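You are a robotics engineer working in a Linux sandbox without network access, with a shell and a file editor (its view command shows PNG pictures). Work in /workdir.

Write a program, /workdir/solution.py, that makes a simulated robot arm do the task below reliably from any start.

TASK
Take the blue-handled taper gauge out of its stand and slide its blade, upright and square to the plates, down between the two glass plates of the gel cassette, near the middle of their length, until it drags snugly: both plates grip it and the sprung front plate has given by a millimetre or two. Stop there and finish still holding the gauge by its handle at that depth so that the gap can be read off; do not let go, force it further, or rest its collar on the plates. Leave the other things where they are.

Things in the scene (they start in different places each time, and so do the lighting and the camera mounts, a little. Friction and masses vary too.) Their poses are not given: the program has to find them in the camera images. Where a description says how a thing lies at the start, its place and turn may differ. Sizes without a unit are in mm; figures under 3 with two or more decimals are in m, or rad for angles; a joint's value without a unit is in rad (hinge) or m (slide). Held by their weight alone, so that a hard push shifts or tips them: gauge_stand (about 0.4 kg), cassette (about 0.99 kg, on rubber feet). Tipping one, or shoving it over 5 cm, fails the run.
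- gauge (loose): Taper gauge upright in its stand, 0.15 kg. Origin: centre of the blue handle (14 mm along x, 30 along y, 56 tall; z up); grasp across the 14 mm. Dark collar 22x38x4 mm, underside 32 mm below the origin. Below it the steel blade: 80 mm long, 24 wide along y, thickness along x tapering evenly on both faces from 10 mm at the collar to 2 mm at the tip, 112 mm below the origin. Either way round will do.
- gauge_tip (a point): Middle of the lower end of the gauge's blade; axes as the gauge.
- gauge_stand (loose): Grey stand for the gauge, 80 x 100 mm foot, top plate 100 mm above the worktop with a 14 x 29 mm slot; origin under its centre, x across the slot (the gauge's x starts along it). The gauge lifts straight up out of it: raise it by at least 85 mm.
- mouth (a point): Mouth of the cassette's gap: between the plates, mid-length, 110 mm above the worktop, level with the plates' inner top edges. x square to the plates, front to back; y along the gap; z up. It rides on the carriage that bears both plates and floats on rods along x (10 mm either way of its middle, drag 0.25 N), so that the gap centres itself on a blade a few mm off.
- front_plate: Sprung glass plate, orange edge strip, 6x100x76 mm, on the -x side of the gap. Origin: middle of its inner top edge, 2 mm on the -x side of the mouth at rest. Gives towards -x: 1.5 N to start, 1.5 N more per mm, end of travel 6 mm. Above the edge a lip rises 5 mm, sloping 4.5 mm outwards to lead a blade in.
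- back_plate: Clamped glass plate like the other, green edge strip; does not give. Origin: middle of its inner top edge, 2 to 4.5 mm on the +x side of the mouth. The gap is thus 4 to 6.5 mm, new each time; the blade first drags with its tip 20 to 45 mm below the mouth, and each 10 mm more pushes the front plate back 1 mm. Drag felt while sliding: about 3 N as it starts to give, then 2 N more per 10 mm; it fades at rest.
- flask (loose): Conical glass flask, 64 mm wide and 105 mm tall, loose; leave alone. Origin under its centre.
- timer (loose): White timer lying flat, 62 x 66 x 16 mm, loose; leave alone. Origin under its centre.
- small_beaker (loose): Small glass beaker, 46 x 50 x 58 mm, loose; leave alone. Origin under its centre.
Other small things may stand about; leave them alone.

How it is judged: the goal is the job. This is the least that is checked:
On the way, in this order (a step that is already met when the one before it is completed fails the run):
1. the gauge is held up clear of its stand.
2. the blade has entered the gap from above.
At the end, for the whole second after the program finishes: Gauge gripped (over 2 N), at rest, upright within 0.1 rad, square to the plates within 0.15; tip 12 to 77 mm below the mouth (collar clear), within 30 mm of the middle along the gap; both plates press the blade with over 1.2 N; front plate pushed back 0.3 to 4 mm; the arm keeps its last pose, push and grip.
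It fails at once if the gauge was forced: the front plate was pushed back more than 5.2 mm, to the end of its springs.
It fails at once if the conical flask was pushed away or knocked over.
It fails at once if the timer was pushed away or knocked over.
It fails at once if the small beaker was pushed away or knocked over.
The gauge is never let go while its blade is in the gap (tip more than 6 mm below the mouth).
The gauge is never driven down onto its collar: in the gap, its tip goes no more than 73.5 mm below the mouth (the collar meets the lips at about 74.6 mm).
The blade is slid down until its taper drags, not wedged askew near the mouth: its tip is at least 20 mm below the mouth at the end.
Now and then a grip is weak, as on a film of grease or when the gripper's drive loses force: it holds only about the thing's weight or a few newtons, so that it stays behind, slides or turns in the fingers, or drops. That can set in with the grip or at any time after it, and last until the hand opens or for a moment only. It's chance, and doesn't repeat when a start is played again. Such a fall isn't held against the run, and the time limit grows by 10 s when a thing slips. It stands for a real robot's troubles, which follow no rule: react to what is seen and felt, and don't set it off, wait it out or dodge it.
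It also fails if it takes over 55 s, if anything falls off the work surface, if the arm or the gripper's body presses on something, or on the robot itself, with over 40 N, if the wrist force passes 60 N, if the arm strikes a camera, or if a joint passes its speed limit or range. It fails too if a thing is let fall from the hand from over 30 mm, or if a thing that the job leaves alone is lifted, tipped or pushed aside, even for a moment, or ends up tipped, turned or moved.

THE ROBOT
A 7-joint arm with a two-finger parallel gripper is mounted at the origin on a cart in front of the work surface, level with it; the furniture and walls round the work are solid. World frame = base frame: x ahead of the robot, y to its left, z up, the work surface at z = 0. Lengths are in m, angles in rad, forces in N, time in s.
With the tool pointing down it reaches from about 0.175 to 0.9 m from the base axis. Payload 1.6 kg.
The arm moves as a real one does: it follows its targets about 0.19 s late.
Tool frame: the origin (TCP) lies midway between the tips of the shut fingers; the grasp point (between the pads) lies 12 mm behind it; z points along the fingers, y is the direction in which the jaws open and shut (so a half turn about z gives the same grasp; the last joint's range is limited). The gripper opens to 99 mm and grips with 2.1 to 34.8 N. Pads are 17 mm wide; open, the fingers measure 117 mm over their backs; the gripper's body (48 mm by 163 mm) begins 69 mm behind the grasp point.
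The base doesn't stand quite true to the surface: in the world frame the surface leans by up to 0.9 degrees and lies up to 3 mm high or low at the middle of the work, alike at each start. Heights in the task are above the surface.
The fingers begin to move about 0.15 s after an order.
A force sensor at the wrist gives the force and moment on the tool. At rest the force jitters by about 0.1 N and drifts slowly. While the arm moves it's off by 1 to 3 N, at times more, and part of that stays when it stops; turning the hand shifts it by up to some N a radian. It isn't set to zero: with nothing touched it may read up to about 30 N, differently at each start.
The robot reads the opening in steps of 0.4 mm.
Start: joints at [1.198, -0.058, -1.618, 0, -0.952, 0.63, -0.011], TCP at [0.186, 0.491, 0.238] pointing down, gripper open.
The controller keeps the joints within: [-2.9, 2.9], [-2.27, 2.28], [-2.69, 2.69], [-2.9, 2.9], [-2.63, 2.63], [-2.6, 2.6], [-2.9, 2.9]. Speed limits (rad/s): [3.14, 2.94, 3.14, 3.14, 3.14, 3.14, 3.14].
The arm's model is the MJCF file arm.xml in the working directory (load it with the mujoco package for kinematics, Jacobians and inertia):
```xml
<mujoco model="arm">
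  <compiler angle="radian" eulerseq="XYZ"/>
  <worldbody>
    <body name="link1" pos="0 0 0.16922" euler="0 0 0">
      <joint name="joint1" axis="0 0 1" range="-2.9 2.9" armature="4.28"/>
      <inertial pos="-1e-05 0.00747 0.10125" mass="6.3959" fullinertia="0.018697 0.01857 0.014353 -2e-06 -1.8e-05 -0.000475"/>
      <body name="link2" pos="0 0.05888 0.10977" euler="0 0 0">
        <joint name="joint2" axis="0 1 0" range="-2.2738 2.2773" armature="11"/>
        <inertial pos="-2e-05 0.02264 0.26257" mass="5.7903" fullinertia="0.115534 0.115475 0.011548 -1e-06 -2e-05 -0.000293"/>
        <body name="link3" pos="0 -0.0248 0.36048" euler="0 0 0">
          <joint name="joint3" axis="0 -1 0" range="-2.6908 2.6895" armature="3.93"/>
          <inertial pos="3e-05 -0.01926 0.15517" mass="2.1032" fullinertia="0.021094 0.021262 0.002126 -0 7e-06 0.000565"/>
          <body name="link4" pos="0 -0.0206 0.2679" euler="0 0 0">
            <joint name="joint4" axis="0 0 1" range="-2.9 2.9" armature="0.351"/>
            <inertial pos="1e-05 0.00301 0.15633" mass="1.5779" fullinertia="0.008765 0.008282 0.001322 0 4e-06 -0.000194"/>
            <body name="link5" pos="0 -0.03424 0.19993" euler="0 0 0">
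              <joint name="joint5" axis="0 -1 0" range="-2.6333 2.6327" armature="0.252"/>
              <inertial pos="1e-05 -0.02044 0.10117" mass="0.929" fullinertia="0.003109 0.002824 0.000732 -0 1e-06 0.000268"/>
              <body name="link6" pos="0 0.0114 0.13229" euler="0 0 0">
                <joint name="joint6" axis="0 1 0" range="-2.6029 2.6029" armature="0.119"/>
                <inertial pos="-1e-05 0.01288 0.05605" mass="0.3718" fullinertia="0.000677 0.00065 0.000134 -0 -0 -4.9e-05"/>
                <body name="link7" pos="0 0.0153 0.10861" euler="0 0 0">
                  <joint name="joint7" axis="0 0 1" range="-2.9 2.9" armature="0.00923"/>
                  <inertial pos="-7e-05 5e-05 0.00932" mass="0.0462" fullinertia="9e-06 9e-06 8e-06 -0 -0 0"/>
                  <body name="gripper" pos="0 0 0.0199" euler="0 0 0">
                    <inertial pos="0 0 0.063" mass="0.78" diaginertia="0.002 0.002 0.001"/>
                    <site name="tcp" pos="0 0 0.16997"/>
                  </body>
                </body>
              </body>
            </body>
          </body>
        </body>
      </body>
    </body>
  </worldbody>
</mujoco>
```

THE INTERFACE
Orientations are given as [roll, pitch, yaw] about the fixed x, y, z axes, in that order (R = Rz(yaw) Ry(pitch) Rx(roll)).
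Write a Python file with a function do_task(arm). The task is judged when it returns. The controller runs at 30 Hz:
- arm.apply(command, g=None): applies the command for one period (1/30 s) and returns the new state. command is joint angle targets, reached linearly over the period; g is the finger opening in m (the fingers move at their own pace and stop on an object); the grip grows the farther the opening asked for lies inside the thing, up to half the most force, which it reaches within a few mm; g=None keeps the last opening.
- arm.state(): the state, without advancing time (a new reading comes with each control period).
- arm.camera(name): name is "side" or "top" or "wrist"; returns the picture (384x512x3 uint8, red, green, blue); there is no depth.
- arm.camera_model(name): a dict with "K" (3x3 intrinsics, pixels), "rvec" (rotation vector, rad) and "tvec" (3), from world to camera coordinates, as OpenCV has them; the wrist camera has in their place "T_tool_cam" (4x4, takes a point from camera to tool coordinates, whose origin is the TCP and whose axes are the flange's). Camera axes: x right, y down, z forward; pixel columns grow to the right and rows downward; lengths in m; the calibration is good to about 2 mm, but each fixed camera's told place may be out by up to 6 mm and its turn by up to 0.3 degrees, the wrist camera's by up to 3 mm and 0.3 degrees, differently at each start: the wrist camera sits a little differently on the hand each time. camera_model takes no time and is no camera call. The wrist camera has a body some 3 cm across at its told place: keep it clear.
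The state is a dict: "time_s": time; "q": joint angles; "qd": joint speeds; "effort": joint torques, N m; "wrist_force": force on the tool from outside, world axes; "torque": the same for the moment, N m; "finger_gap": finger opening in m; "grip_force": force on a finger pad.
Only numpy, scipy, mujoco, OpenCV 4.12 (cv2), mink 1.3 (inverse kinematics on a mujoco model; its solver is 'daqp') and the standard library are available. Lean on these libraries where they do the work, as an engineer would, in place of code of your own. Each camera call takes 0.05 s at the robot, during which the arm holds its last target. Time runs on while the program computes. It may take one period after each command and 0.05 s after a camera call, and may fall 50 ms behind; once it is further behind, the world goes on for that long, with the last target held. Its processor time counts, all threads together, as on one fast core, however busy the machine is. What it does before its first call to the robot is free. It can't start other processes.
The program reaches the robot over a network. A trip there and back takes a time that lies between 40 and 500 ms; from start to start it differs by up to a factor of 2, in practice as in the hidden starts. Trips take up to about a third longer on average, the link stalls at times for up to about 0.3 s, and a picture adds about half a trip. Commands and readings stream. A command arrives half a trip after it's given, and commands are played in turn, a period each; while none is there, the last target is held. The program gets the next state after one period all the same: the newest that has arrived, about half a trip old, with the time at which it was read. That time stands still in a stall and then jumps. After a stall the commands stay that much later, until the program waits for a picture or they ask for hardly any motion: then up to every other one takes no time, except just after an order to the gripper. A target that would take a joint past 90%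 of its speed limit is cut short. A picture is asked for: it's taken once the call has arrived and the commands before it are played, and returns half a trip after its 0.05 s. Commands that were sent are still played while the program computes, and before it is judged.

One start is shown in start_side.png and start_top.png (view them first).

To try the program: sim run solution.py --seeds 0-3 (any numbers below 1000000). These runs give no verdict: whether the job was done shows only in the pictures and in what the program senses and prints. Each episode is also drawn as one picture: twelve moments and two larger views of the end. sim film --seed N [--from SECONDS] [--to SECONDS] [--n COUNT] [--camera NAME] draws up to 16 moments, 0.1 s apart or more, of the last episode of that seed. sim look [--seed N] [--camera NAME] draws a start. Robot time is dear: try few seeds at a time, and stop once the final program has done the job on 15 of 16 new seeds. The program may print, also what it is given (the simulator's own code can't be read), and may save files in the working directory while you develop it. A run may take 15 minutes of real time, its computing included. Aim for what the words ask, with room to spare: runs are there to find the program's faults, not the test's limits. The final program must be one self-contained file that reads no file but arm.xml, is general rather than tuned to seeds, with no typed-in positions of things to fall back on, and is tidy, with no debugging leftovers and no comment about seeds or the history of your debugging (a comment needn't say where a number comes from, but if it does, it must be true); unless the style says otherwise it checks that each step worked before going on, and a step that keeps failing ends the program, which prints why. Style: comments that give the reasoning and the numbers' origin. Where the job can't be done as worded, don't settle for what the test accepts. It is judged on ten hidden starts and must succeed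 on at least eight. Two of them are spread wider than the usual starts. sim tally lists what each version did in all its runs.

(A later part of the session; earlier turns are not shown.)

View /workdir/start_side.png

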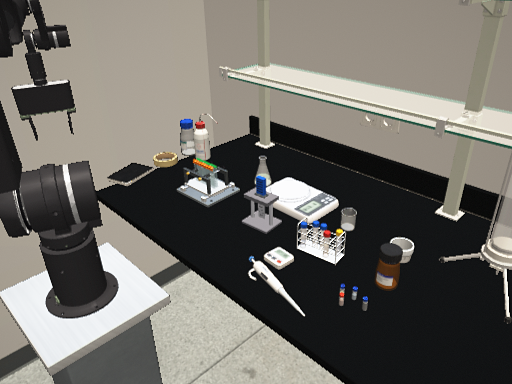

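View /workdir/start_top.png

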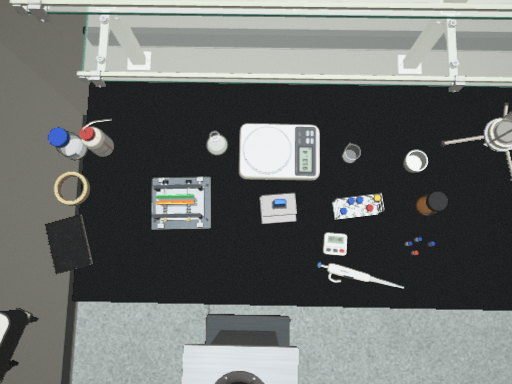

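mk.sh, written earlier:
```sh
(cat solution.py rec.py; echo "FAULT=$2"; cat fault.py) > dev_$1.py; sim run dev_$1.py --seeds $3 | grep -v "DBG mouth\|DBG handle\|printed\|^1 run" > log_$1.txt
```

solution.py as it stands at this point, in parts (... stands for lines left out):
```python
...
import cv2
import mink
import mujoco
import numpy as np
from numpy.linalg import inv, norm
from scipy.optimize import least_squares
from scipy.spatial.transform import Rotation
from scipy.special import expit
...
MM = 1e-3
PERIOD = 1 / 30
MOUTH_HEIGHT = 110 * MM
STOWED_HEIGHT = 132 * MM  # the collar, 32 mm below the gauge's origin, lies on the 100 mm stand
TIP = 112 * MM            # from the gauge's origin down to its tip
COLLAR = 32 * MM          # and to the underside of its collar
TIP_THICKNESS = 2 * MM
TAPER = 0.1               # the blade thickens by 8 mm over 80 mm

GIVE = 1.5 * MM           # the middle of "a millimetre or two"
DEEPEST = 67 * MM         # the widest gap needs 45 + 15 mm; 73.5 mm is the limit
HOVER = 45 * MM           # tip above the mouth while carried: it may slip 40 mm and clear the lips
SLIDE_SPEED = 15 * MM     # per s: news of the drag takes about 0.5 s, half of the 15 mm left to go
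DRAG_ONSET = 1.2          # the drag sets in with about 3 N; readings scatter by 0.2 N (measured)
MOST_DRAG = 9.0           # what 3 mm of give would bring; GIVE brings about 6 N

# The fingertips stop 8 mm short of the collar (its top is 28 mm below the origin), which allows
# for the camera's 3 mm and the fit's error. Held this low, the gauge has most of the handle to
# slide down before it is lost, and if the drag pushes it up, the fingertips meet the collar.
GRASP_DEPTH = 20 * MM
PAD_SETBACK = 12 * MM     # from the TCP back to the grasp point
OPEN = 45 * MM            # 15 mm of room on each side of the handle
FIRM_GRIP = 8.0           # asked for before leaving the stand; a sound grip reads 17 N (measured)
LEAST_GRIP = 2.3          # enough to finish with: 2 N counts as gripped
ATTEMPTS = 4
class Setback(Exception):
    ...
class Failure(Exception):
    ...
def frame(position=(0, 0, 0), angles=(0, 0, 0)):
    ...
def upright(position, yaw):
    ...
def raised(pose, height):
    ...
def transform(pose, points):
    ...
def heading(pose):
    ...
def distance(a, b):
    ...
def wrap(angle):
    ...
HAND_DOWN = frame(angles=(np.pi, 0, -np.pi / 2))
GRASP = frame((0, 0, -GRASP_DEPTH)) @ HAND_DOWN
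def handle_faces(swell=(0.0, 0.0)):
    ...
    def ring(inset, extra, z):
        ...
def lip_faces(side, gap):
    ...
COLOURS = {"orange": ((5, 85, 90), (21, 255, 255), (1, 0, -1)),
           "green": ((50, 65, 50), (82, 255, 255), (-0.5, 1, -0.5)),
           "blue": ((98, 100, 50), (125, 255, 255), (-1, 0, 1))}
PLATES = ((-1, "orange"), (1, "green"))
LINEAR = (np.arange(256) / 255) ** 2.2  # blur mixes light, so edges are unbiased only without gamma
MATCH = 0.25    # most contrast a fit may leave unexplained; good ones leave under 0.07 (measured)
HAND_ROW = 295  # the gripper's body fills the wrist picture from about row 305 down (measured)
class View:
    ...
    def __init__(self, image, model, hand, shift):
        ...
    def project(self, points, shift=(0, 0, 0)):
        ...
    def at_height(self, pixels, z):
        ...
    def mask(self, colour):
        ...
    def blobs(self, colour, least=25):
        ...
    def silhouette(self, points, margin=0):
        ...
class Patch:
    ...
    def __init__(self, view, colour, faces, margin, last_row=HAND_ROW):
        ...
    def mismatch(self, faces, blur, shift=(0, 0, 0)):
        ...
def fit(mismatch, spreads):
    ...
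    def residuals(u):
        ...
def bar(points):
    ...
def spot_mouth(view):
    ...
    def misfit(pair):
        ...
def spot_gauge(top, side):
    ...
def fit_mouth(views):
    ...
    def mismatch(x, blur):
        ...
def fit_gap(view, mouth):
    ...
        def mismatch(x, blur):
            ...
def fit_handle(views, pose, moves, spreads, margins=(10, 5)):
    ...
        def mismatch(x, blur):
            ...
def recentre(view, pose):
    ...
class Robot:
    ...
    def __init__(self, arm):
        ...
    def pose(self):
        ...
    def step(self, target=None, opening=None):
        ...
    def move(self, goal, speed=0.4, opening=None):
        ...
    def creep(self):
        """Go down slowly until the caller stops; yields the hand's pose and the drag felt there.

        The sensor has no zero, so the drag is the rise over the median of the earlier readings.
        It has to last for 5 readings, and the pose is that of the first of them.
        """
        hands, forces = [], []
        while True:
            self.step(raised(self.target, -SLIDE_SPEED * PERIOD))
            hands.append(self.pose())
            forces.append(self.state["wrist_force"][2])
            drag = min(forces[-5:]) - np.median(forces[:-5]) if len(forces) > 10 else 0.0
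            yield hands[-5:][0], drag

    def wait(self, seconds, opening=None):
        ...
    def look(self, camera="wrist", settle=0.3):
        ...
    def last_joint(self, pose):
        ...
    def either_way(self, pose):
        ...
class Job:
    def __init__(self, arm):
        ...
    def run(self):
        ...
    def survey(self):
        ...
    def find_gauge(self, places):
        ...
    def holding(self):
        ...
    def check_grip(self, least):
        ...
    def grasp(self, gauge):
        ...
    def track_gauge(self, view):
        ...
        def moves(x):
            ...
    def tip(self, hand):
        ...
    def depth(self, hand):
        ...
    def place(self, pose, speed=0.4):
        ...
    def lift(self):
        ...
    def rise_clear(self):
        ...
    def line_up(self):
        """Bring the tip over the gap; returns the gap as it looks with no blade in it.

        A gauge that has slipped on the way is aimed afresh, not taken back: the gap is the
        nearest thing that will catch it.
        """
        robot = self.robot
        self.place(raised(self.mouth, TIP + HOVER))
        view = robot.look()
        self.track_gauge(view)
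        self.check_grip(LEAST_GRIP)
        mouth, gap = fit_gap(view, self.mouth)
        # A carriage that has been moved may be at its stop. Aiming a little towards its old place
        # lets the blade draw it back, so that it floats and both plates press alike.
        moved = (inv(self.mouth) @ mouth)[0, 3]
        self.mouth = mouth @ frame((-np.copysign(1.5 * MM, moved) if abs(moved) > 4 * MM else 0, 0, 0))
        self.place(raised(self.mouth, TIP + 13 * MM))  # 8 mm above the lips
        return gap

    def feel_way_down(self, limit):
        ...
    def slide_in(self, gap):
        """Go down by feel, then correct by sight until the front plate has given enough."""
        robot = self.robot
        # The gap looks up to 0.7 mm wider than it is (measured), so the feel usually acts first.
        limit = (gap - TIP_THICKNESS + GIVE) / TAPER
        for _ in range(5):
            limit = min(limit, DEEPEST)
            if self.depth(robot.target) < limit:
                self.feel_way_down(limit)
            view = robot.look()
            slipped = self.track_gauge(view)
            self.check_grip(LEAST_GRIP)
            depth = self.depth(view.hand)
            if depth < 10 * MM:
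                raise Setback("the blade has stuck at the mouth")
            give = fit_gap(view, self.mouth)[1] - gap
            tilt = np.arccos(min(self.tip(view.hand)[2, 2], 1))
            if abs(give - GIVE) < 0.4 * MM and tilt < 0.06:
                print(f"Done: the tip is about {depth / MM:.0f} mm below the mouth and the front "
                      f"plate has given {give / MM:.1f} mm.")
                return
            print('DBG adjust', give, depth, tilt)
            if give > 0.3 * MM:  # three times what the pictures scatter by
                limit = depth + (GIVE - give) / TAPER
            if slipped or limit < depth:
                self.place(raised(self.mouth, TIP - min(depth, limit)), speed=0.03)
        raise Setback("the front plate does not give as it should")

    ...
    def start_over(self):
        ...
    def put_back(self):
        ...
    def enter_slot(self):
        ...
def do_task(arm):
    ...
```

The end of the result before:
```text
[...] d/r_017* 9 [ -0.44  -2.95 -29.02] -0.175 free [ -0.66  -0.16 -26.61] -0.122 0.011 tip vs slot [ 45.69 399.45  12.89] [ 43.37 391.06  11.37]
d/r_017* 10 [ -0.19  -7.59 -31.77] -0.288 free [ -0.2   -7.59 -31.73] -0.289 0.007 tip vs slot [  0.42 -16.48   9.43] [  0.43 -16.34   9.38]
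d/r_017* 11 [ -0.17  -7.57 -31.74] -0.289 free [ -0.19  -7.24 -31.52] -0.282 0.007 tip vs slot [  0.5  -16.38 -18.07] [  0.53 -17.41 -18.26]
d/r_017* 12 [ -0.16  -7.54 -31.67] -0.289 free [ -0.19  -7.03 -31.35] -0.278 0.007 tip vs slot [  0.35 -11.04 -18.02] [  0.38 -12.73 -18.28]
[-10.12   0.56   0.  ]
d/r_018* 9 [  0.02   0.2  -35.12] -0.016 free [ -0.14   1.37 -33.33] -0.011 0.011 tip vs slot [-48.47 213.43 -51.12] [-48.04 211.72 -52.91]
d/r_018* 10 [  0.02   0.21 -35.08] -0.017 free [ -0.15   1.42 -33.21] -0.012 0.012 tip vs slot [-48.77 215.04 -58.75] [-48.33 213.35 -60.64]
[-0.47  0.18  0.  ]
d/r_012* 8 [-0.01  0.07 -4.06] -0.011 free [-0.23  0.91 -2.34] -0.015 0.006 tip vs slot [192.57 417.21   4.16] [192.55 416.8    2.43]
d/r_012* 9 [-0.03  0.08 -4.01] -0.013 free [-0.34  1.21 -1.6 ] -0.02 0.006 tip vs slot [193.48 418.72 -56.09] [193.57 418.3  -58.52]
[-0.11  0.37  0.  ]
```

```bash
cd /workdir; python - <<'E'
s=open('solution.py').read()
def rep(a,b):
    global s
    assert s.count(a)==1,a
    s=s.replace(a,b)
rep('''                raise Setback("the blade has stuck at the mouth")
''','''                print("The blade has caught at the mouth; backing off.")
                self.place(raised(self.mouth, TIP + ENTRY), speed=0.1)
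                continue
''')
rep('''TIP + 13 * MM))  # 8 mm above the lips''','''TIP + ENTRY))''')
rep('''SLIDE_SPEED =''','''ENTRY = 13 * MM           # and where the slow slide starts, 8 mm above the lips
SLIDE_SPEED =''')
rep('''            if give > 0.3 * MM:  # three times what the pictures scatter by
                limit = depth + (GIVE - give) / TAPER
''','''            # With next to no give the taper may not be touching yet, and this falls short.
            wanted = depth + (GIVE - give) / TAPER
            limit = wanted if give > 0.3 * MM else max(limit, wanted)
''')
rep('len(forces) > 10','len(forces) > 20')
rep('''        It has to last for 5 readings, and the pose is that of the first of them.
''','''        It has to last for 5 readings, and the pose is that of the first of them. The first 20
        readings still date from the move before, or from just after it, and count as no drag.
''')
rep('the front plate does not give as it should','the blade does not come to a snug fit')
s=''.join(l for l in s.splitlines(True) if 'DBG' not in l)
open('solution.py','w').write(s)
E
cat solution.py; sh mk.sh e "('line_up',15,2,.0155,None)" 24; sh mk.sh h "('feel_way_down',60,None,.01393,None)" 27; cat log_e.txt log_h.txt
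```

```text
"""Slide the taper gauge into the gel cassette until it drags snugly.

The fixed cameras find the things roughly and the wrist camera measures them. The wrist force
tells where the taper begins to drag; the blade goes 15 mm past that point, and a picture of the
plates confirms that the front one has given by 1 to 2 mm.

Units are m, rad, N and s. Poses are 4x4 matrices. Sizes are the task's unless a comment says
that they were measured.
"""
import cv2
import mink
import mujoco
import numpy as np
from numpy.linalg import inv, norm
from scipy.optimize import least_squares
from scipy.spatial.transform import Rotation
from scipy.special import expit

cv2.setNumThreads(1)  # the time of all threads is charged, so more of them gain nothing

MM = 1e-3
PERIOD = 1 / 30

MOUTH_HEIGHT = 110 * MM
STOWED_HEIGHT = 132 * MM  # the collar, 32 mm below the gauge's origin, lies on the 100 mm stand
TIP = 112 * MM            # from the gauge's origin down to its tip
COLLAR = 32 * MM          # and to the underside of its collar
TIP_THICKNESS = 2 * MM
TAPER = 0.1               # the blade thickens by 8 mm over 80 mm

GIVE = 1.5 * MM           # the middle of "a millimetre or two"
DEEPEST = 67 * MM         # the widest gap needs 45 + 15 mm; 73.5 mm is the limit
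HOVER = 45 * MM           # tip above the mouth while carried: it may slip 40 mm and clear the lips
ENTRY = 13 * MM           # and where the slow slide starts, 8 mm above the lips
SLIDE_SPEED = 15 * MM     # per s: news of the drag takes about 0.5 s, half of the 15 mm left to go
DRAG_ONSET = 1.2          # the drag sets in with about 3 N; readings scatter by 0.2 N (measured)
MOST_DRAG = 9.0           # what 3 mm of give would bring; GIVE brings about 6 N

# The fingertips stop 8 mm short of the collar (its top is 28 mm below the origin), which allows
# for the camera's 3 mm and the fit's error. Held this low, the gauge has most of the handle to
# slide down before it is lost, and if the drag pushes it up, the fingertips meet the collar.
GRASP_DEPTH = 20 * MM
PAD_SETBACK = 12 * MM     # from the TCP back to the grasp point
OPEN = 45 * MM            # 15 mm of room on each side of the handle
FIRM_GRIP = 8.0           # asked for before leaving the stand; a sound grip reads 17 N (measured)
LEAST_GRIP = 2.3          # enough to finish with: 2 N counts as gripped
ATTEMPTS = 4


class Setback(Exception):
    """A step did not work, but a new grasp may put it right."""


class Failure(Exception):
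    """The job cannot go on."""


# ---------------------------------------------------------------- geometry

def frame(position=(0, 0, 0), angles=(0, 0, 0)):
    pose = np.eye(4)
    pose[:3, :3] = Rotation.from_euler("xyz", angles).as_matrix()
    pose[:3, 3] = position
    return pose


def upright(position, yaw):
    return frame(position, (0, 0, yaw))


def raised(pose, height):
    return frame((0, 0, height)) @ pose


def transform(pose, points):
    return np.asarray(points) @ pose[:3, :3].T + pose[:3, 3]


def heading(pose):
    return np.arctan2(pose[1, 0], pose[0, 0])


def distance(a, b):
    """Between two poses, seen from above."""
    return norm(a[:2, 3] - b[:2, 3])


def wrap(angle):
    return (angle + np.pi) % (2 * np.pi) - np.pi


# The hand in the frame of a thing below it: fingers down, jaws along x, camera on the +y side.
HAND_DOWN = frame(angles=(np.pi, 0, -np.pi / 2))
GRASP = frame((0, 0, -GRASP_DEPTH)) @ HAND_DOWN


def handle_faces(swell=(0.0, 0.0)):
    """The handle's faces as quadrilaterals, wound anticlockwise seen from outside.

    Its edges are rounded, so the bright top looks 0.9 mm smaller all round (measured). Glare
    changes the width it seems to have, which `swell` takes up at its lower and upper end.
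    """
    def ring(inset, extra, z):
        x, y = 7 * MM + extra - inset, 15 * MM - inset
        return np.array([(x, y, z), (-x, y, z), (-x, -y, z), (x, -y, z)])

    low, high = ring(0.3 * MM, swell[0], -28 * MM), ring(0.9 * MM, swell[1], 28 * MM)
    sides = [(low[i - 1], low[i], high[i], high[i - 1]) for i in range(4)]
    return np.array([high, low[::-1], *sides])


def lip_faces(side, gap):
    """A plate's coloured top in the mouth's frame; `side` is -1 for the front, +1 for the back.

    It is a roof: the lip rises 5 mm over 4.5 mm, and the colour ends 9 mm out (measured).
    """
    section = [(side * (gap / 2 + x * MM), z * MM) for x, z in ((0, 0), (4.5, 5), (9, 1))]
    end = 50 * MM
    return np.array([[(x0, -end, z0), (x1, -end, z1), (x1, end, z1), (x0, end, z0)][::side]
                     for (x0, z0), (x1, z1) in zip(section, section[1:])])


# ---------------------------------------------------------------- vision

# Per colour: HSV bounds for finding it, and RGB weights that cancel on grey for measuring it.
COLOURS = {"orange": ((5, 85, 90), (21, 255, 255), (1, 0, -1)),
           "green": ((50, 65, 50), (82, 255, 255), (-0.5, 1, -0.5)),
           "blue": ((98, 100, 50), (125, 255, 255), (-1, 0, 1))}
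PLATES = ((-1, "orange"), (1, "green"))
LINEAR = (np.arange(256) / 255) ** 2.2  # blur mixes light, so edges are unbiased only without gamma
MATCH = 0.25    # most contrast a fit may leave unexplained; good ones leave under 0.07 (measured)
HAND_ROW = 295  # the gripper's body fills the wrist picture from about row 305 down (measured)


class View:
    """A picture with its camera's pose. `shift` is the wrist camera's offset from its told place."""

    def __init__(self, image, model, hand, shift):
        self.image, self.K, self.hand = image, np.array(model["K"]), hand
        if "T_tool_cam" in model:
            self.pose = hand @ frame(shift) @ model["T_tool_cam"]
        else:
            to_camera = frame(np.ravel(model["tvec"]))
            to_camera[:3, :3] = Rotation.from_rotvec(np.ravel(model["rvec"])).as_matrix()
            self.pose = inv(to_camera)

    def project(self, points, shift=(0, 0, 0)):
        eye = self.pose[:3, 3] + self.hand[:3, :3] @ shift
        rays = (points - eye) @ self.pose[:3, :3] @ self.K.T
        return rays[..., :2] / rays[..., 2:]

    def at_height(self, pixels, z):
        rays = np.c_[pixels, np.ones(len(pixels))] @ inv(self.K).T @ self.pose[:3, :3].T
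        return self.pose[:3, 3] + rays * ((z - self.pose[2, 3]) / rays[:, 2:])

    def mask(self, colour):
        return cv2.inRange(cv2.cvtColor(self.image, cv2.COLOR_RGB2HSV), *COLOURS[colour][:2])

    def blobs(self, colour, least=25):
        count, labels, stats, _ = cv2.connectedComponentsWithStats(self.mask(colour))
        return [cv2.findNonZero((labels == i).view(np.uint8))[:, 0]
                for i in range(1, count) if stats[i, cv2.CC_STAT_AREA] >= least]

    def silhouette(self, points, margin=0):
        mask = np.zeros(self.image.shape[:2], np.uint8)
        corners = np.round(self.project(points.reshape(-1, 3))).astype(np.int32)
        cv2.fillConvexPoly(mask, cv2.convexHull(corners), 1)
        return cv2.dilate(mask, np.ones((2 * margin + 1,) * 2, np.uint8))


class Patch:
    """The pixels round a coloured thing, to be compared with a drawing of its faces."""

    def __init__(self, view, colour, faces, margin, last_row=HAND_ROW):
        rows, columns = np.nonzero(view.silhouette(faces, margin)[:last_row])
        chroma = LINEAR[view.image[rows, columns]] @ COLOURS[colour][2]
        if np.count_nonzero(chroma > 0.05) < 30:  # greys stay below this
            raise Setback(f"the wrist camera sees nothing {colour} where it should")
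        chroma /= max(np.percentile(chroma, 95), 0.05)
        self.view = view
        self.pixels = np.array([columns, rows, np.ones(len(rows))])
        self.weight = 1 / np.sqrt(np.abs(chroma) + 0.1)  # lets shaded faces count too
        self.seen = chroma * self.weight
        self.contrast = np.mean((self.weight * (chroma - chroma.mean())) ** 2)

    def mismatch(self, faces, blur, shift=(0, 0, 0)):
        """Drawing less picture, in units of the patch's contrast.

        Each face gets the flat shade that fits best, so the lighting does not matter.
        """
        corners = self.view.project(faces, shift)
        edges = np.roll(corners, -1, axis=1) - corners
        normals = edges[..., ::-1] * (1, -1)
        facing = (corners * normals).sum((1, 2)) < 0
        normals = normals[facing] / norm(normals[facing], axis=2, keepdims=True)
        lines = np.dstack([normals, -(normals * corners[facing]).sum(2)])
        inside = expit(lines @ self.pixels * 1.7 / blur)  # close to a Gaussian edge of that width
        cover = np.maximum(inside[:, :2] + inside[:, 2:] - 1, 0).prod(1)
        basis = np.vstack([cover, self.pixels[2]]) * self.weight
        shades = np.linalg.solve(basis @ basis.T + np.eye(len(basis)), basis @ self.seen)
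        return (shades @ basis - self.seen) / np.sqrt(self.contrast)


def fit(mismatch, spreads):
    """Fit corrections of about the size of `spreads`, and the blur, to pictures.

    Returns them and the share of the contrast left unexplained: near 0 if the thing was found.
    """
    def residuals(u):
        return np.r_[mismatch(u[1:] * spreads, 1.4 * np.exp(0.4 * u[0])), u]

    count = len(spreads) + 1
    result = least_squares(residuals, np.zeros(count), bounds=(-5, 5), ftol=2e-3, max_nfev=15)
    return result.x[1:] * spreads, np.mean(result.fun[:-count] ** 2)


def bar(points):
    """Centre, (length, width) and crosswise heading of an evenly filled rectangle of points."""
    variances, axes = np.linalg.eigh(np.cov(points[:, :2].T))
    return points.mean(0), np.sqrt(12 * np.abs(variances[::-1])), np.arctan2(axes[1, 0], axes[0, 0])


def spot_mouth(view):
    """Rough pose of the mouth: an orange and a green 100 mm bar that lie side by side."""
    oranges, greens = ([bar(view.at_height(blob, MOUTH_HEIGHT + 3 * MM)) for blob in view.blobs(colour)]
                       for _, colour in PLATES)

    def misfit(pair):
        return norm(pair[0][0] - pair[1][0]) + sum(abs(size[0] - 0.1) for _, size, _ in pair)

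    pair = min(((a, b) for a in oranges for b in greens), key=misfit, default=None)
    if pair is None or misfit(pair) > 0.08:
        raise Failure("the cassette's orange and green strips are not to be seen")
    (front, _, _), (back, _, yaw) = pair
    if (back - front)[:2] @ (np.cos(yaw), np.sin(yaw)) < 0:
        yaw += np.pi
    return upright([*(front + back)[:2] / 2, MOUTH_HEIGHT], yaw)


def spot_gauge(top, side):
    """Rough poses of the gauge in its stand, the likeliest first.

    Caps and tubes are just as blue. Only the handle has the right size from above and is also
    blue in the side picture where a handle at the stand's height would be.
    """
    blue = side.mask("blue") > 0
    candidates = []
    for blob in top.blobs("blue"):
        centre, size, yaw = bar(top.at_height(blob, STOWED_HEIGHT + 22 * MM))  # mostly its top face
        pose = upright([*centre[:2], STOWED_HEIGHT], yaw)
        faces = transform(pose, handle_faces())
        area = side.silhouette(faces).sum()
        support = blue[side.silhouette(faces, 5) > 0].sum() / max(area, 1)  # 5 px: calibration
        misfit = norm(size - (32 * MM, 16 * MM)) / (15 * MM) + 2 * max(0.7 - support, 0)
        if misfit < 1.5:
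            candidates.append((misfit, pose))
    if not candidates:
        raise Failure("the gauge's blue handle is not to be seen")
    return [pose for _, pose in sorted(candidates, key=lambda entry: entry[0])[:2]]


def fit_mouth(views):
    """The mouth's pose, the gap and the wrist camera's offset, from views a quarter turn apart.

    The offset turns with the hand and the cassette does not, which tells the two apart.
    """
    mouth = spot_mouth(views[-1])
    patches = [(side, Patch(view, colour, transform(spot_mouth(view), lip_faces(side, 5.5 * MM)), 4))
               for view in views for side, colour in PLATES]

    def mismatch(x, blur):
        pose = mouth @ upright(x[:3], x[3])
        return np.concatenate([patch.mismatch(transform(pose, lip_faces(side, 5.5 * MM + x[4])),
                                              blur, (x[5], x[6], 0)) for side, patch in patches])

    x, unexplained = fit(mismatch, np.array([5 * MM, 5 * MM, 5 * MM, 0.05, 2 * MM, 3 * MM, 3 * MM]))
    if unexplained > MATCH:
        raise Failure("the wrist pictures do not match the cassette")
    return mouth @ upright(x[:3], x[3]), np.array([x[5], x[6], 0])


def fit_gap(view, mouth):
    """The mouth's pose and the gap as they are now, with the gauge hiding the plates' far half."""
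    towards_camera = -view.hand[:3, 0]
    last_row = int(view.project(mouth[:3, 3] + 20 * MM * towards_camera)[1])
    gap = 6 * MM
    # A knock may have moved the carriage anywhere within its 10 mm each way.
    wide = [(side, Patch(view, colour, transform(mouth, lip_faces(side, gap)), 15, last_row))
            for side, colour in PLATES]
    mouth = min((mouth @ frame((x * MM, 0, 0)) for x in range(-12, 13, 2)),
                key=lambda pose: sum(norm(patch.mismatch(transform(pose, lip_faces(side, gap)), 1.5))
                                     for side, patch in wide))
    for margin in (6, 4):
        patches = [(side, Patch(view, colour, transform(mouth, lip_faces(side, gap)), margin, last_row))
                   for side, colour in PLATES]

        def mismatch(x, blur):
            pose = mouth @ frame((x[0], x[1], 0))
            return np.concatenate([patch.mismatch(transform(pose, lip_faces(side, gap + x[2])), blur)
                                   for side, patch in patches])

        x, unexplained = fit(mismatch, np.full(3, 3 * MM))
        mouth, gap = mouth @ frame((x[0], x[1], 0)), gap + x[2]
    if unexplained > MATCH:
        raise Setback("the plates are not where they were")
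    return mouth, gap


def fit_handle(views, pose, moves, spreads, margins=(10, 5)):
    """Refine the handle's pose. `moves(x)` is the correction, in the gauge's own frame."""
    for margin in margins:
        patches = [Patch(view, "blue", transform(pose, handle_faces()), margin) for view in views]

        def mismatch(x, blur):
            faces = transform(pose @ moves(x[2:]), handle_faces(x[:2]))
            return np.concatenate([patch.mismatch(faces, blur) for patch in patches])

        x, unexplained = fit(mismatch, np.array([0.5 * MM, 0.5 * MM, *spreads]))
        pose = pose @ moves(x[2:])
    return pose, unexplained


def recentre(view, pose):
    """A rough pose of the handle, shifted on to the nearest blue blob; None if none is near."""
    expected = cv2.findNonZero(view.silhouette(transform(pose, handle_faces())))[:, 0]
    centres = [blob.mean(0) for blob in view.blobs("blue", len(expected) // 3)]
    if not centres:
        return None
    nearest = min(centres, key=lambda centre: norm(centre - expected.mean(0)))
    was, now = view.at_height(np.array([expected.mean(0), nearest]), pose[2, 3] + 10 * MM)
    return frame(now - was) @ pose if norm(now - was) < 40 * MM else None


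# ---------------------------------------------------------------- motion
< truncated lines 335-395 >
            self.step(raised(self.target, -SLIDE_SPEED * PERIOD))
            hands.append(self.pose())
            forces.append(self.state["wrist_force"][2])
            drag = min(forces[-5:]) - np.median(forces[:-5]) if len(forces) > 20 else 0.0
            yield hands[-5:][0], drag

    def wait(self, seconds, opening=None):
        for _ in range(round(seconds / PERIOD)):
            self.step(opening=opening)

    def look(self, camera="wrist", settle=0.3):
        """Take a picture once the arm, 0.19 s behind its targets, has come to rest."""
        self.wait(settle)
        image = self.arm.camera(camera)
        self.state = self.arm.state()
        return View(image, self.arm.camera_model(camera), self.pose(), self.camera_shift)

    def last_joint(self, pose):
        """The last joint's angle with the hand turned the short way to HAND_DOWN over `pose`."""
        here = self.target @ inv(HAND_DOWN)
        swing = np.arctan2(pose[1, 3], pose[0, 3]) - np.arctan2(here[1, 3], here[0, 3])
        return self.q[6] + swing - wrap(heading(pose) - heading(here))

    def either_way(self, pose):
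        """`pose` or its half turn: the nearer to the hand, if the last joint has 0.3 rad to spare.

        A hand that is already lined up stays so, as it may be holding the blade in a slot.
        """
        here = heading(self.target @ inv(HAND_DOWN))
        near, far = sorted([pose, pose @ upright((0, 0, 0), np.pi)],
                           key=lambda way: abs(wrap(heading(way) - here)))
        lined_up = abs(wrap(heading(near) - here)) < 0.15 and distance(near, self.target) < 30 * MM
        return near if lined_up or abs(self.last_joint(near)) < 2.6 else far


# ---------------------------------------------------------------- the job

class Job:
    def __init__(self, arm):
        self.robot = Robot(arm)
        self.mouth = None   # pose of the cassette's mouth
        self.stowed = None  # pose of the gauge in its stand
        self.held = None    # pose of the gauge in the hand's frame

    def run(self):
        places = self.survey()
        for _ in range(ATTEMPTS):
            gauge = self.find_gauge(places)
            try:
                self.grasp(gauge)
                self.lift()
                self.slide_in(self.line_up())
                return
            except Setback as setback:
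                print(f"{self.robot.state['time_s']:.1f} s: {setback}; taking a new grasp.")
                places = self.start_over()
        raise Failure(f"{ATTEMPTS} attempts came to nothing")

    # -- finding

    def survey(self):
        """Measure the cassette, which lies on the hand's way; returns where the gauge may be."""
        robot = self.robot
        top, side = robot.look("top", settle=0), robot.look("side", settle=0)
        places = spot_gauge(top, side)
        along = robot.either_way(spot_mouth(top))
        across = along @ upright((0, 0, 0), np.copysign(np.pi / 2, robot.last_joint(along)))
        views = []
        for pose in (across, along):
            # The camera sits 73 mm behind and 12 mm beside the TCP: this puts it nearly over the gap.
            robot.move(pose @ frame((12 * MM, -45 * MM, 80 * MM)) @ HAND_DOWN, opening=OPEN)
            views.append(robot.look())
        self.mouth, robot.camera_shift = fit_mouth(views)
        return places

    def find_gauge(self, places):
        """Try each rough pose with two wrist pictures, taken 50 mm apart to give depth."""
        robot = self.robot
        for place in places:
            rough = robot.either_way(place)
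            # The fingertips stay some 30 mm above the handle, and cross over at the higher level.
            goal = rough @ frame((-25 * MM, -45 * MM, 65 * MM)) @ HAND_DOWN
            if goal[2, 3] > robot.target[2, 3] + 15 * MM:
                robot.move(raised(robot.target, goal[2, 3] - robot.target[2, 3]))
            robot.move(goal, opening=OPEN)
            first = robot.look()
            rough = recentre(first, rough)
            if rough is None:
                continue
            robot.move(rough @ frame((0, 0, 55 * MM)) @ HAND_DOWN)
            # The stand holds the gauge upright at a known height. In the gap it may lean along
            # the plates and stick at any depth.
            in_gap = distance(rough, self.mouth) < 60 * MM
            height, lean = (15 * MM, 0.15) if in_gap else (5 * MM, 1e-3)
            pose, unexplained = fit_handle([first, robot.look()], rough,
                                           lambda x: frame(x[:3], (x[3], 0, x[4])),
                                           [5 * MM, 5 * MM, height, lean, 0.15], (20, 10, 5))
            if unexplained < MATCH:
                if not in_gap:
                    self.stowed = pose
                return pose
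        raise Failure("the gauge is not standing in its stand or in the gap; "
                      "if it has fallen over, it has to be stood up again")

    # -- holding

    def holding(self):
        state = self.robot.state
        return 12 * MM < state["finger_gap"] < 17 * MM and state["grip_force"] > 0

    def check_grip(self, least):
        if not self.holding():
            raise Setback("the handle is not between the fingers")
        if self.robot.state["grip_force"] < least:
            raise Setback(f"the grip is weak, {self.robot.state['grip_force']:.1f} N")

    def grasp(self, gauge):
        robot = self.robot
        self.held = inv(GRASP)
        robot.move(gauge @ GRASP, speed=0.15)
        robot.wait(0.3)
        robot.wait(0.2, opening=0.0)
        view = robot.look()
        if not self.holding():  # a stall of the link may have held up the reading
            view = robot.look()
        self.check_grip(FIRM_GRIP)
        # The jaws have squared and centred the handle. Noting where the camera now sees it
        # cancels what is left of the camera's error when the blade is aimed at the gap.
        squared = view.hand @ self.held
        squared[2, 3] = gauge[2, 3]
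        pose, unexplained = fit_handle([view], squared, lambda x: frame((x[0], x[1], 0)),
                                       [2 * MM, 2 * MM], (8,))
        if unexplained > MATCH:
            raise Setback("the handle does not sit squarely in the fingers")
        self.held = inv(view.hand) @ pose

    def track_gauge(self, view):
        """Update the gauge's pose in the hand from a picture; returns whether it has moved.

        Between flat pads it can slide along its length and turn about the grasp point.
        """
        self.check_grip(0.0)
        pivot = transform(inv(self.held), (0, 0, -PAD_SETBACK))

        def moves(x):
            return frame(pivot, (x[2], 0, 0)) @ frame((x[0], 0, x[1]) - pivot)

        spreads = [0.5 * MM, 5 * MM, 0.05]
        before = view.hand @ self.held
        pose, unexplained = fit_handle([view], before, moves, spreads, (8,))
        if unexplained > MATCH / 4:  # it may have gone further than the fit can follow: search
            patch = Patch(view, "blue", transform(before, handle_faces()), 25)
            guesses = [before @ moves((0, slide * MM, turn))
                       for slide in range(-40, 41, 8) for turn in (-0.3, -0.15, 0, 0.15, 0.3)]
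            guess = min(guesses, key=lambda g: norm(patch.mismatch(transform(g, handle_faces()), 3)))
            pose, unexplained = min((pose, unexplained), fit_handle([view], guess, moves, spreads),
                                    key=lambda result: result[1])
        if unexplained > MATCH:
            raise Setback("the handle cannot be made out in the fingers")
        change = inv(before) @ pose
        slide, turn = change[2, 3], np.arctan2(change[2, 1], change[1, 1])
        if abs(slide) < 2.5 * MM and abs(turn) < 0.04:  # a still gauge reads up to 1.5 mm, 0.025 rad
            return False
        print(f"The gauge has slid {slide / MM:.0f} mm and turned {turn:.2f} rad in the fingers.")
        self.held = inv(view.hand) @ pose
        return True

    def tip(self, hand):
        """Pose of the held gauge's tip with the hand at `hand`."""
        return hand @ self.held @ frame((0, 0, -TIP))

    def depth(self, hand):
        return self.mouth[2, 3] - self.tip(hand)[2, 3]

    def place(self, pose, speed=0.4):
        """Move the hand so that the held gauge comes to `pose`, either way round."""
        self.robot.move(self.robot.either_way(pose) @ inv(self.held), speed)

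    def lift(self):
        """Check the hold while the tip is 15 mm down the slot, where a slip does no harm."""
        robot = self.robot
        robot.move(raised(robot.target, 65 * MM), speed=0.2)
        if self.track_gauge(robot.look(settle=0.2)):
            raise Setback("the grip does not hold")
        self.check_grip(FIRM_GRIP)
        self.rise_clear()

    def rise_clear(self):
        """Straight up until the tip is HOVER above the mouth, and so above the stand and flask."""
        rise = self.depth(self.robot.target) + HOVER
        if rise > 0:
            self.robot.move(raised(self.robot.target, rise), speed=0.2)

    # -- gauging

    def line_up(self):
        """Bring the tip over the gap; returns the gap as it looks with no blade in it.

        A gauge that has slipped on the way is aimed afresh, not taken back: the gap is the
        nearest thing that will catch it.
        """
        robot = self.robot
        self.place(raised(self.mouth, TIP + HOVER))
        view = robot.look()
        self.track_gauge(view)
        self.check_grip(LEAST_GRIP)
        mouth, gap = fit_gap(view, self.mouth)
        # A carriage that has been moved may be at its stop. Aiming a little towards its old place
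        # lets the blade draw it back, so that it floats and both plates press alike.
        moved = (inv(self.mouth) @ mouth)[0, 3]
        self.mouth = mouth @ frame((-np.copysign(1.5 * MM, moved) if abs(moved) > 4 * MM else 0, 0, 0))
        self.place(raised(self.mouth, TIP + ENTRY))
        return gap

    def feel_way_down(self, limit):
        """Slide down to depth `limit`, but no further than GIVE calls for once drag is felt."""
        robot = self.robot
        goal, dragging = limit, False
        for hand, drag in robot.creep():
            if not dragging and drag > DRAG_ONSET:
                dragging = True
                goal = min(limit, self.depth(hand) + GIVE / TAPER)
                if goal < limit - 12 * MM:  # too early for the gap that was seen: look first
                    return
            if self.depth(robot.target) >= goal or drag > MOST_DRAG or not self.holding():
                return

    def slide_in(self, gap):
        """Go down by feel, then correct by sight until the front plate has given enough."""
        robot = self.robot
        # The gap looks up to 0.7 mm wider than it is (measured), so the feel usually acts first.
        limit = (gap - TIP_THICKNESS + GIVE) / TAPER
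        for _ in range(5):
            limit = min(limit, DEEPEST)
            if self.depth(robot.target) < limit:
                self.feel_way_down(limit)
            view = robot.look()
            slipped = self.track_gauge(view)
            self.check_grip(LEAST_GRIP)
            depth = self.depth(view.hand)
            if depth < 10 * MM:
                print("The blade has caught at the mouth; backing off.")
                self.place(raised(self.mouth, TIP + ENTRY), speed=0.1)
                continue
            give = fit_gap(view, self.mouth)[1] - gap
            tilt = np.arccos(min(self.tip(view.hand)[2, 2], 1))
            if abs(give - GIVE) < 0.4 * MM and tilt < 0.06:
                print(f"Done: the tip is about {depth / MM:.0f} mm below the mouth and the front "
                      f"plate has given {give / MM:.1f} mm.")
                return
            # With next to no give the taper may not be touching yet, and this falls short.
            wanted = depth + (GIVE - give) / TAPER
            limit = wanted if give > 0.3 * MM else max(limit, wanted)
            if slipped or limit < depth:
                self.place(raised(self.mouth, TIP - min(depth, limit)), speed=0.03)
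        raise Setback("the blade does not come to a snug fit")

    # -- recovering

    def start_over(self):
        """Free the hand, which also ends a weak grip; returns where the gauge may now be."""
        robot = self.robot
        if self.holding():
            self.put_back()
        robot.wait(0.4, opening=OPEN)
        in_gap = raised(self.mouth, TIP - 40 * MM)
        places = sorted([self.stowed, in_gap], key=lambda place: distance(place, robot.target))
        robot.move(raised(robot.target, max(places[0][2, 3] + 65 * MM - robot.target[2, 3], 0)))
        return places

    def put_back(self):
        """Return the gauge to its stand, as it may not be let go in the gap."""
        robot = self.robot
        tip = self.tip(robot.target)
        if distance(tip, self.stowed) > 15 * MM or tip[2, 3] > self.stowed[2, 3] - COLLAR:
            self.rise_clear()
            robot.wait(0.4)
            if not self.holding() or not self.enter_slot():
                return
        self.place(raised(self.stowed, 2 * MM), speed=0.15)
        robot.wait(0.2)

    def enter_slot(self):
        """Feel the tip into the stand's slot; returns False if the gauge is lost on the way."""
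        robot = self.robot
        rim = self.stowed[2, 3] - COLLAR
        self.place(raised(self.stowed, self.mouth[2, 3] + HOVER + TIP - self.stowed[2, 3]))
        for along in (0, 4 * MM, -4 * MM):  # the slot is only 5 mm longer than the blade is wide
            view = robot.look()
            if not self.holding():
                return False
            self.track_gauge(view)
            self.place(self.stowed @ frame((0, along, TIP - COLLAR + 6 * MM)))
            for hand, drag in robot.creep():
                if drag > DRAG_ONSET:
                    break
                if self.tip(hand)[2, 3] < rim - 4 * MM:
                    return True
            robot.move(raised(robot.target, 20 * MM))
        raise Failure("the gauge will not go back into its stand")


def do_task(arm):
    try:
        Job(arm).run()
    except (Failure, Setback) as reason:
        print(f"Stopped: {reason}.")
seed 24: ran (22.72 s, 0.91 s of it while the program computed)
  peaks (forces smoothed over 0.04 s; joint_speed as a share of its limit): {'wrist_N': 3.74, 'joint_speed': 0.57}
    The gauge has slid -28 mm and turned 0.05 rad in the fingers.
    Done: the tip is about 47 mm below the mouth and the front plate has given 1.5 mm.
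    d/r_020_818.pkl
seed 24 drawn, picture: /workdir/pics/film_23_24.png
seed 27: ran (23.42 s, 0.29 s of it while the program computed)
  peaks (forces smoothed over 0.04 s; joint_speed as a share of its limit): {'wrist_N': 3.96, 'joint_speed': 0.55}
    Done: the tip is about 58 mm below the mouth and the front plate has given 1.3 mm.
    d/r_021_17.pkl
seed 27 drawn, picture: /workdir/pics/film_24_27.png
```

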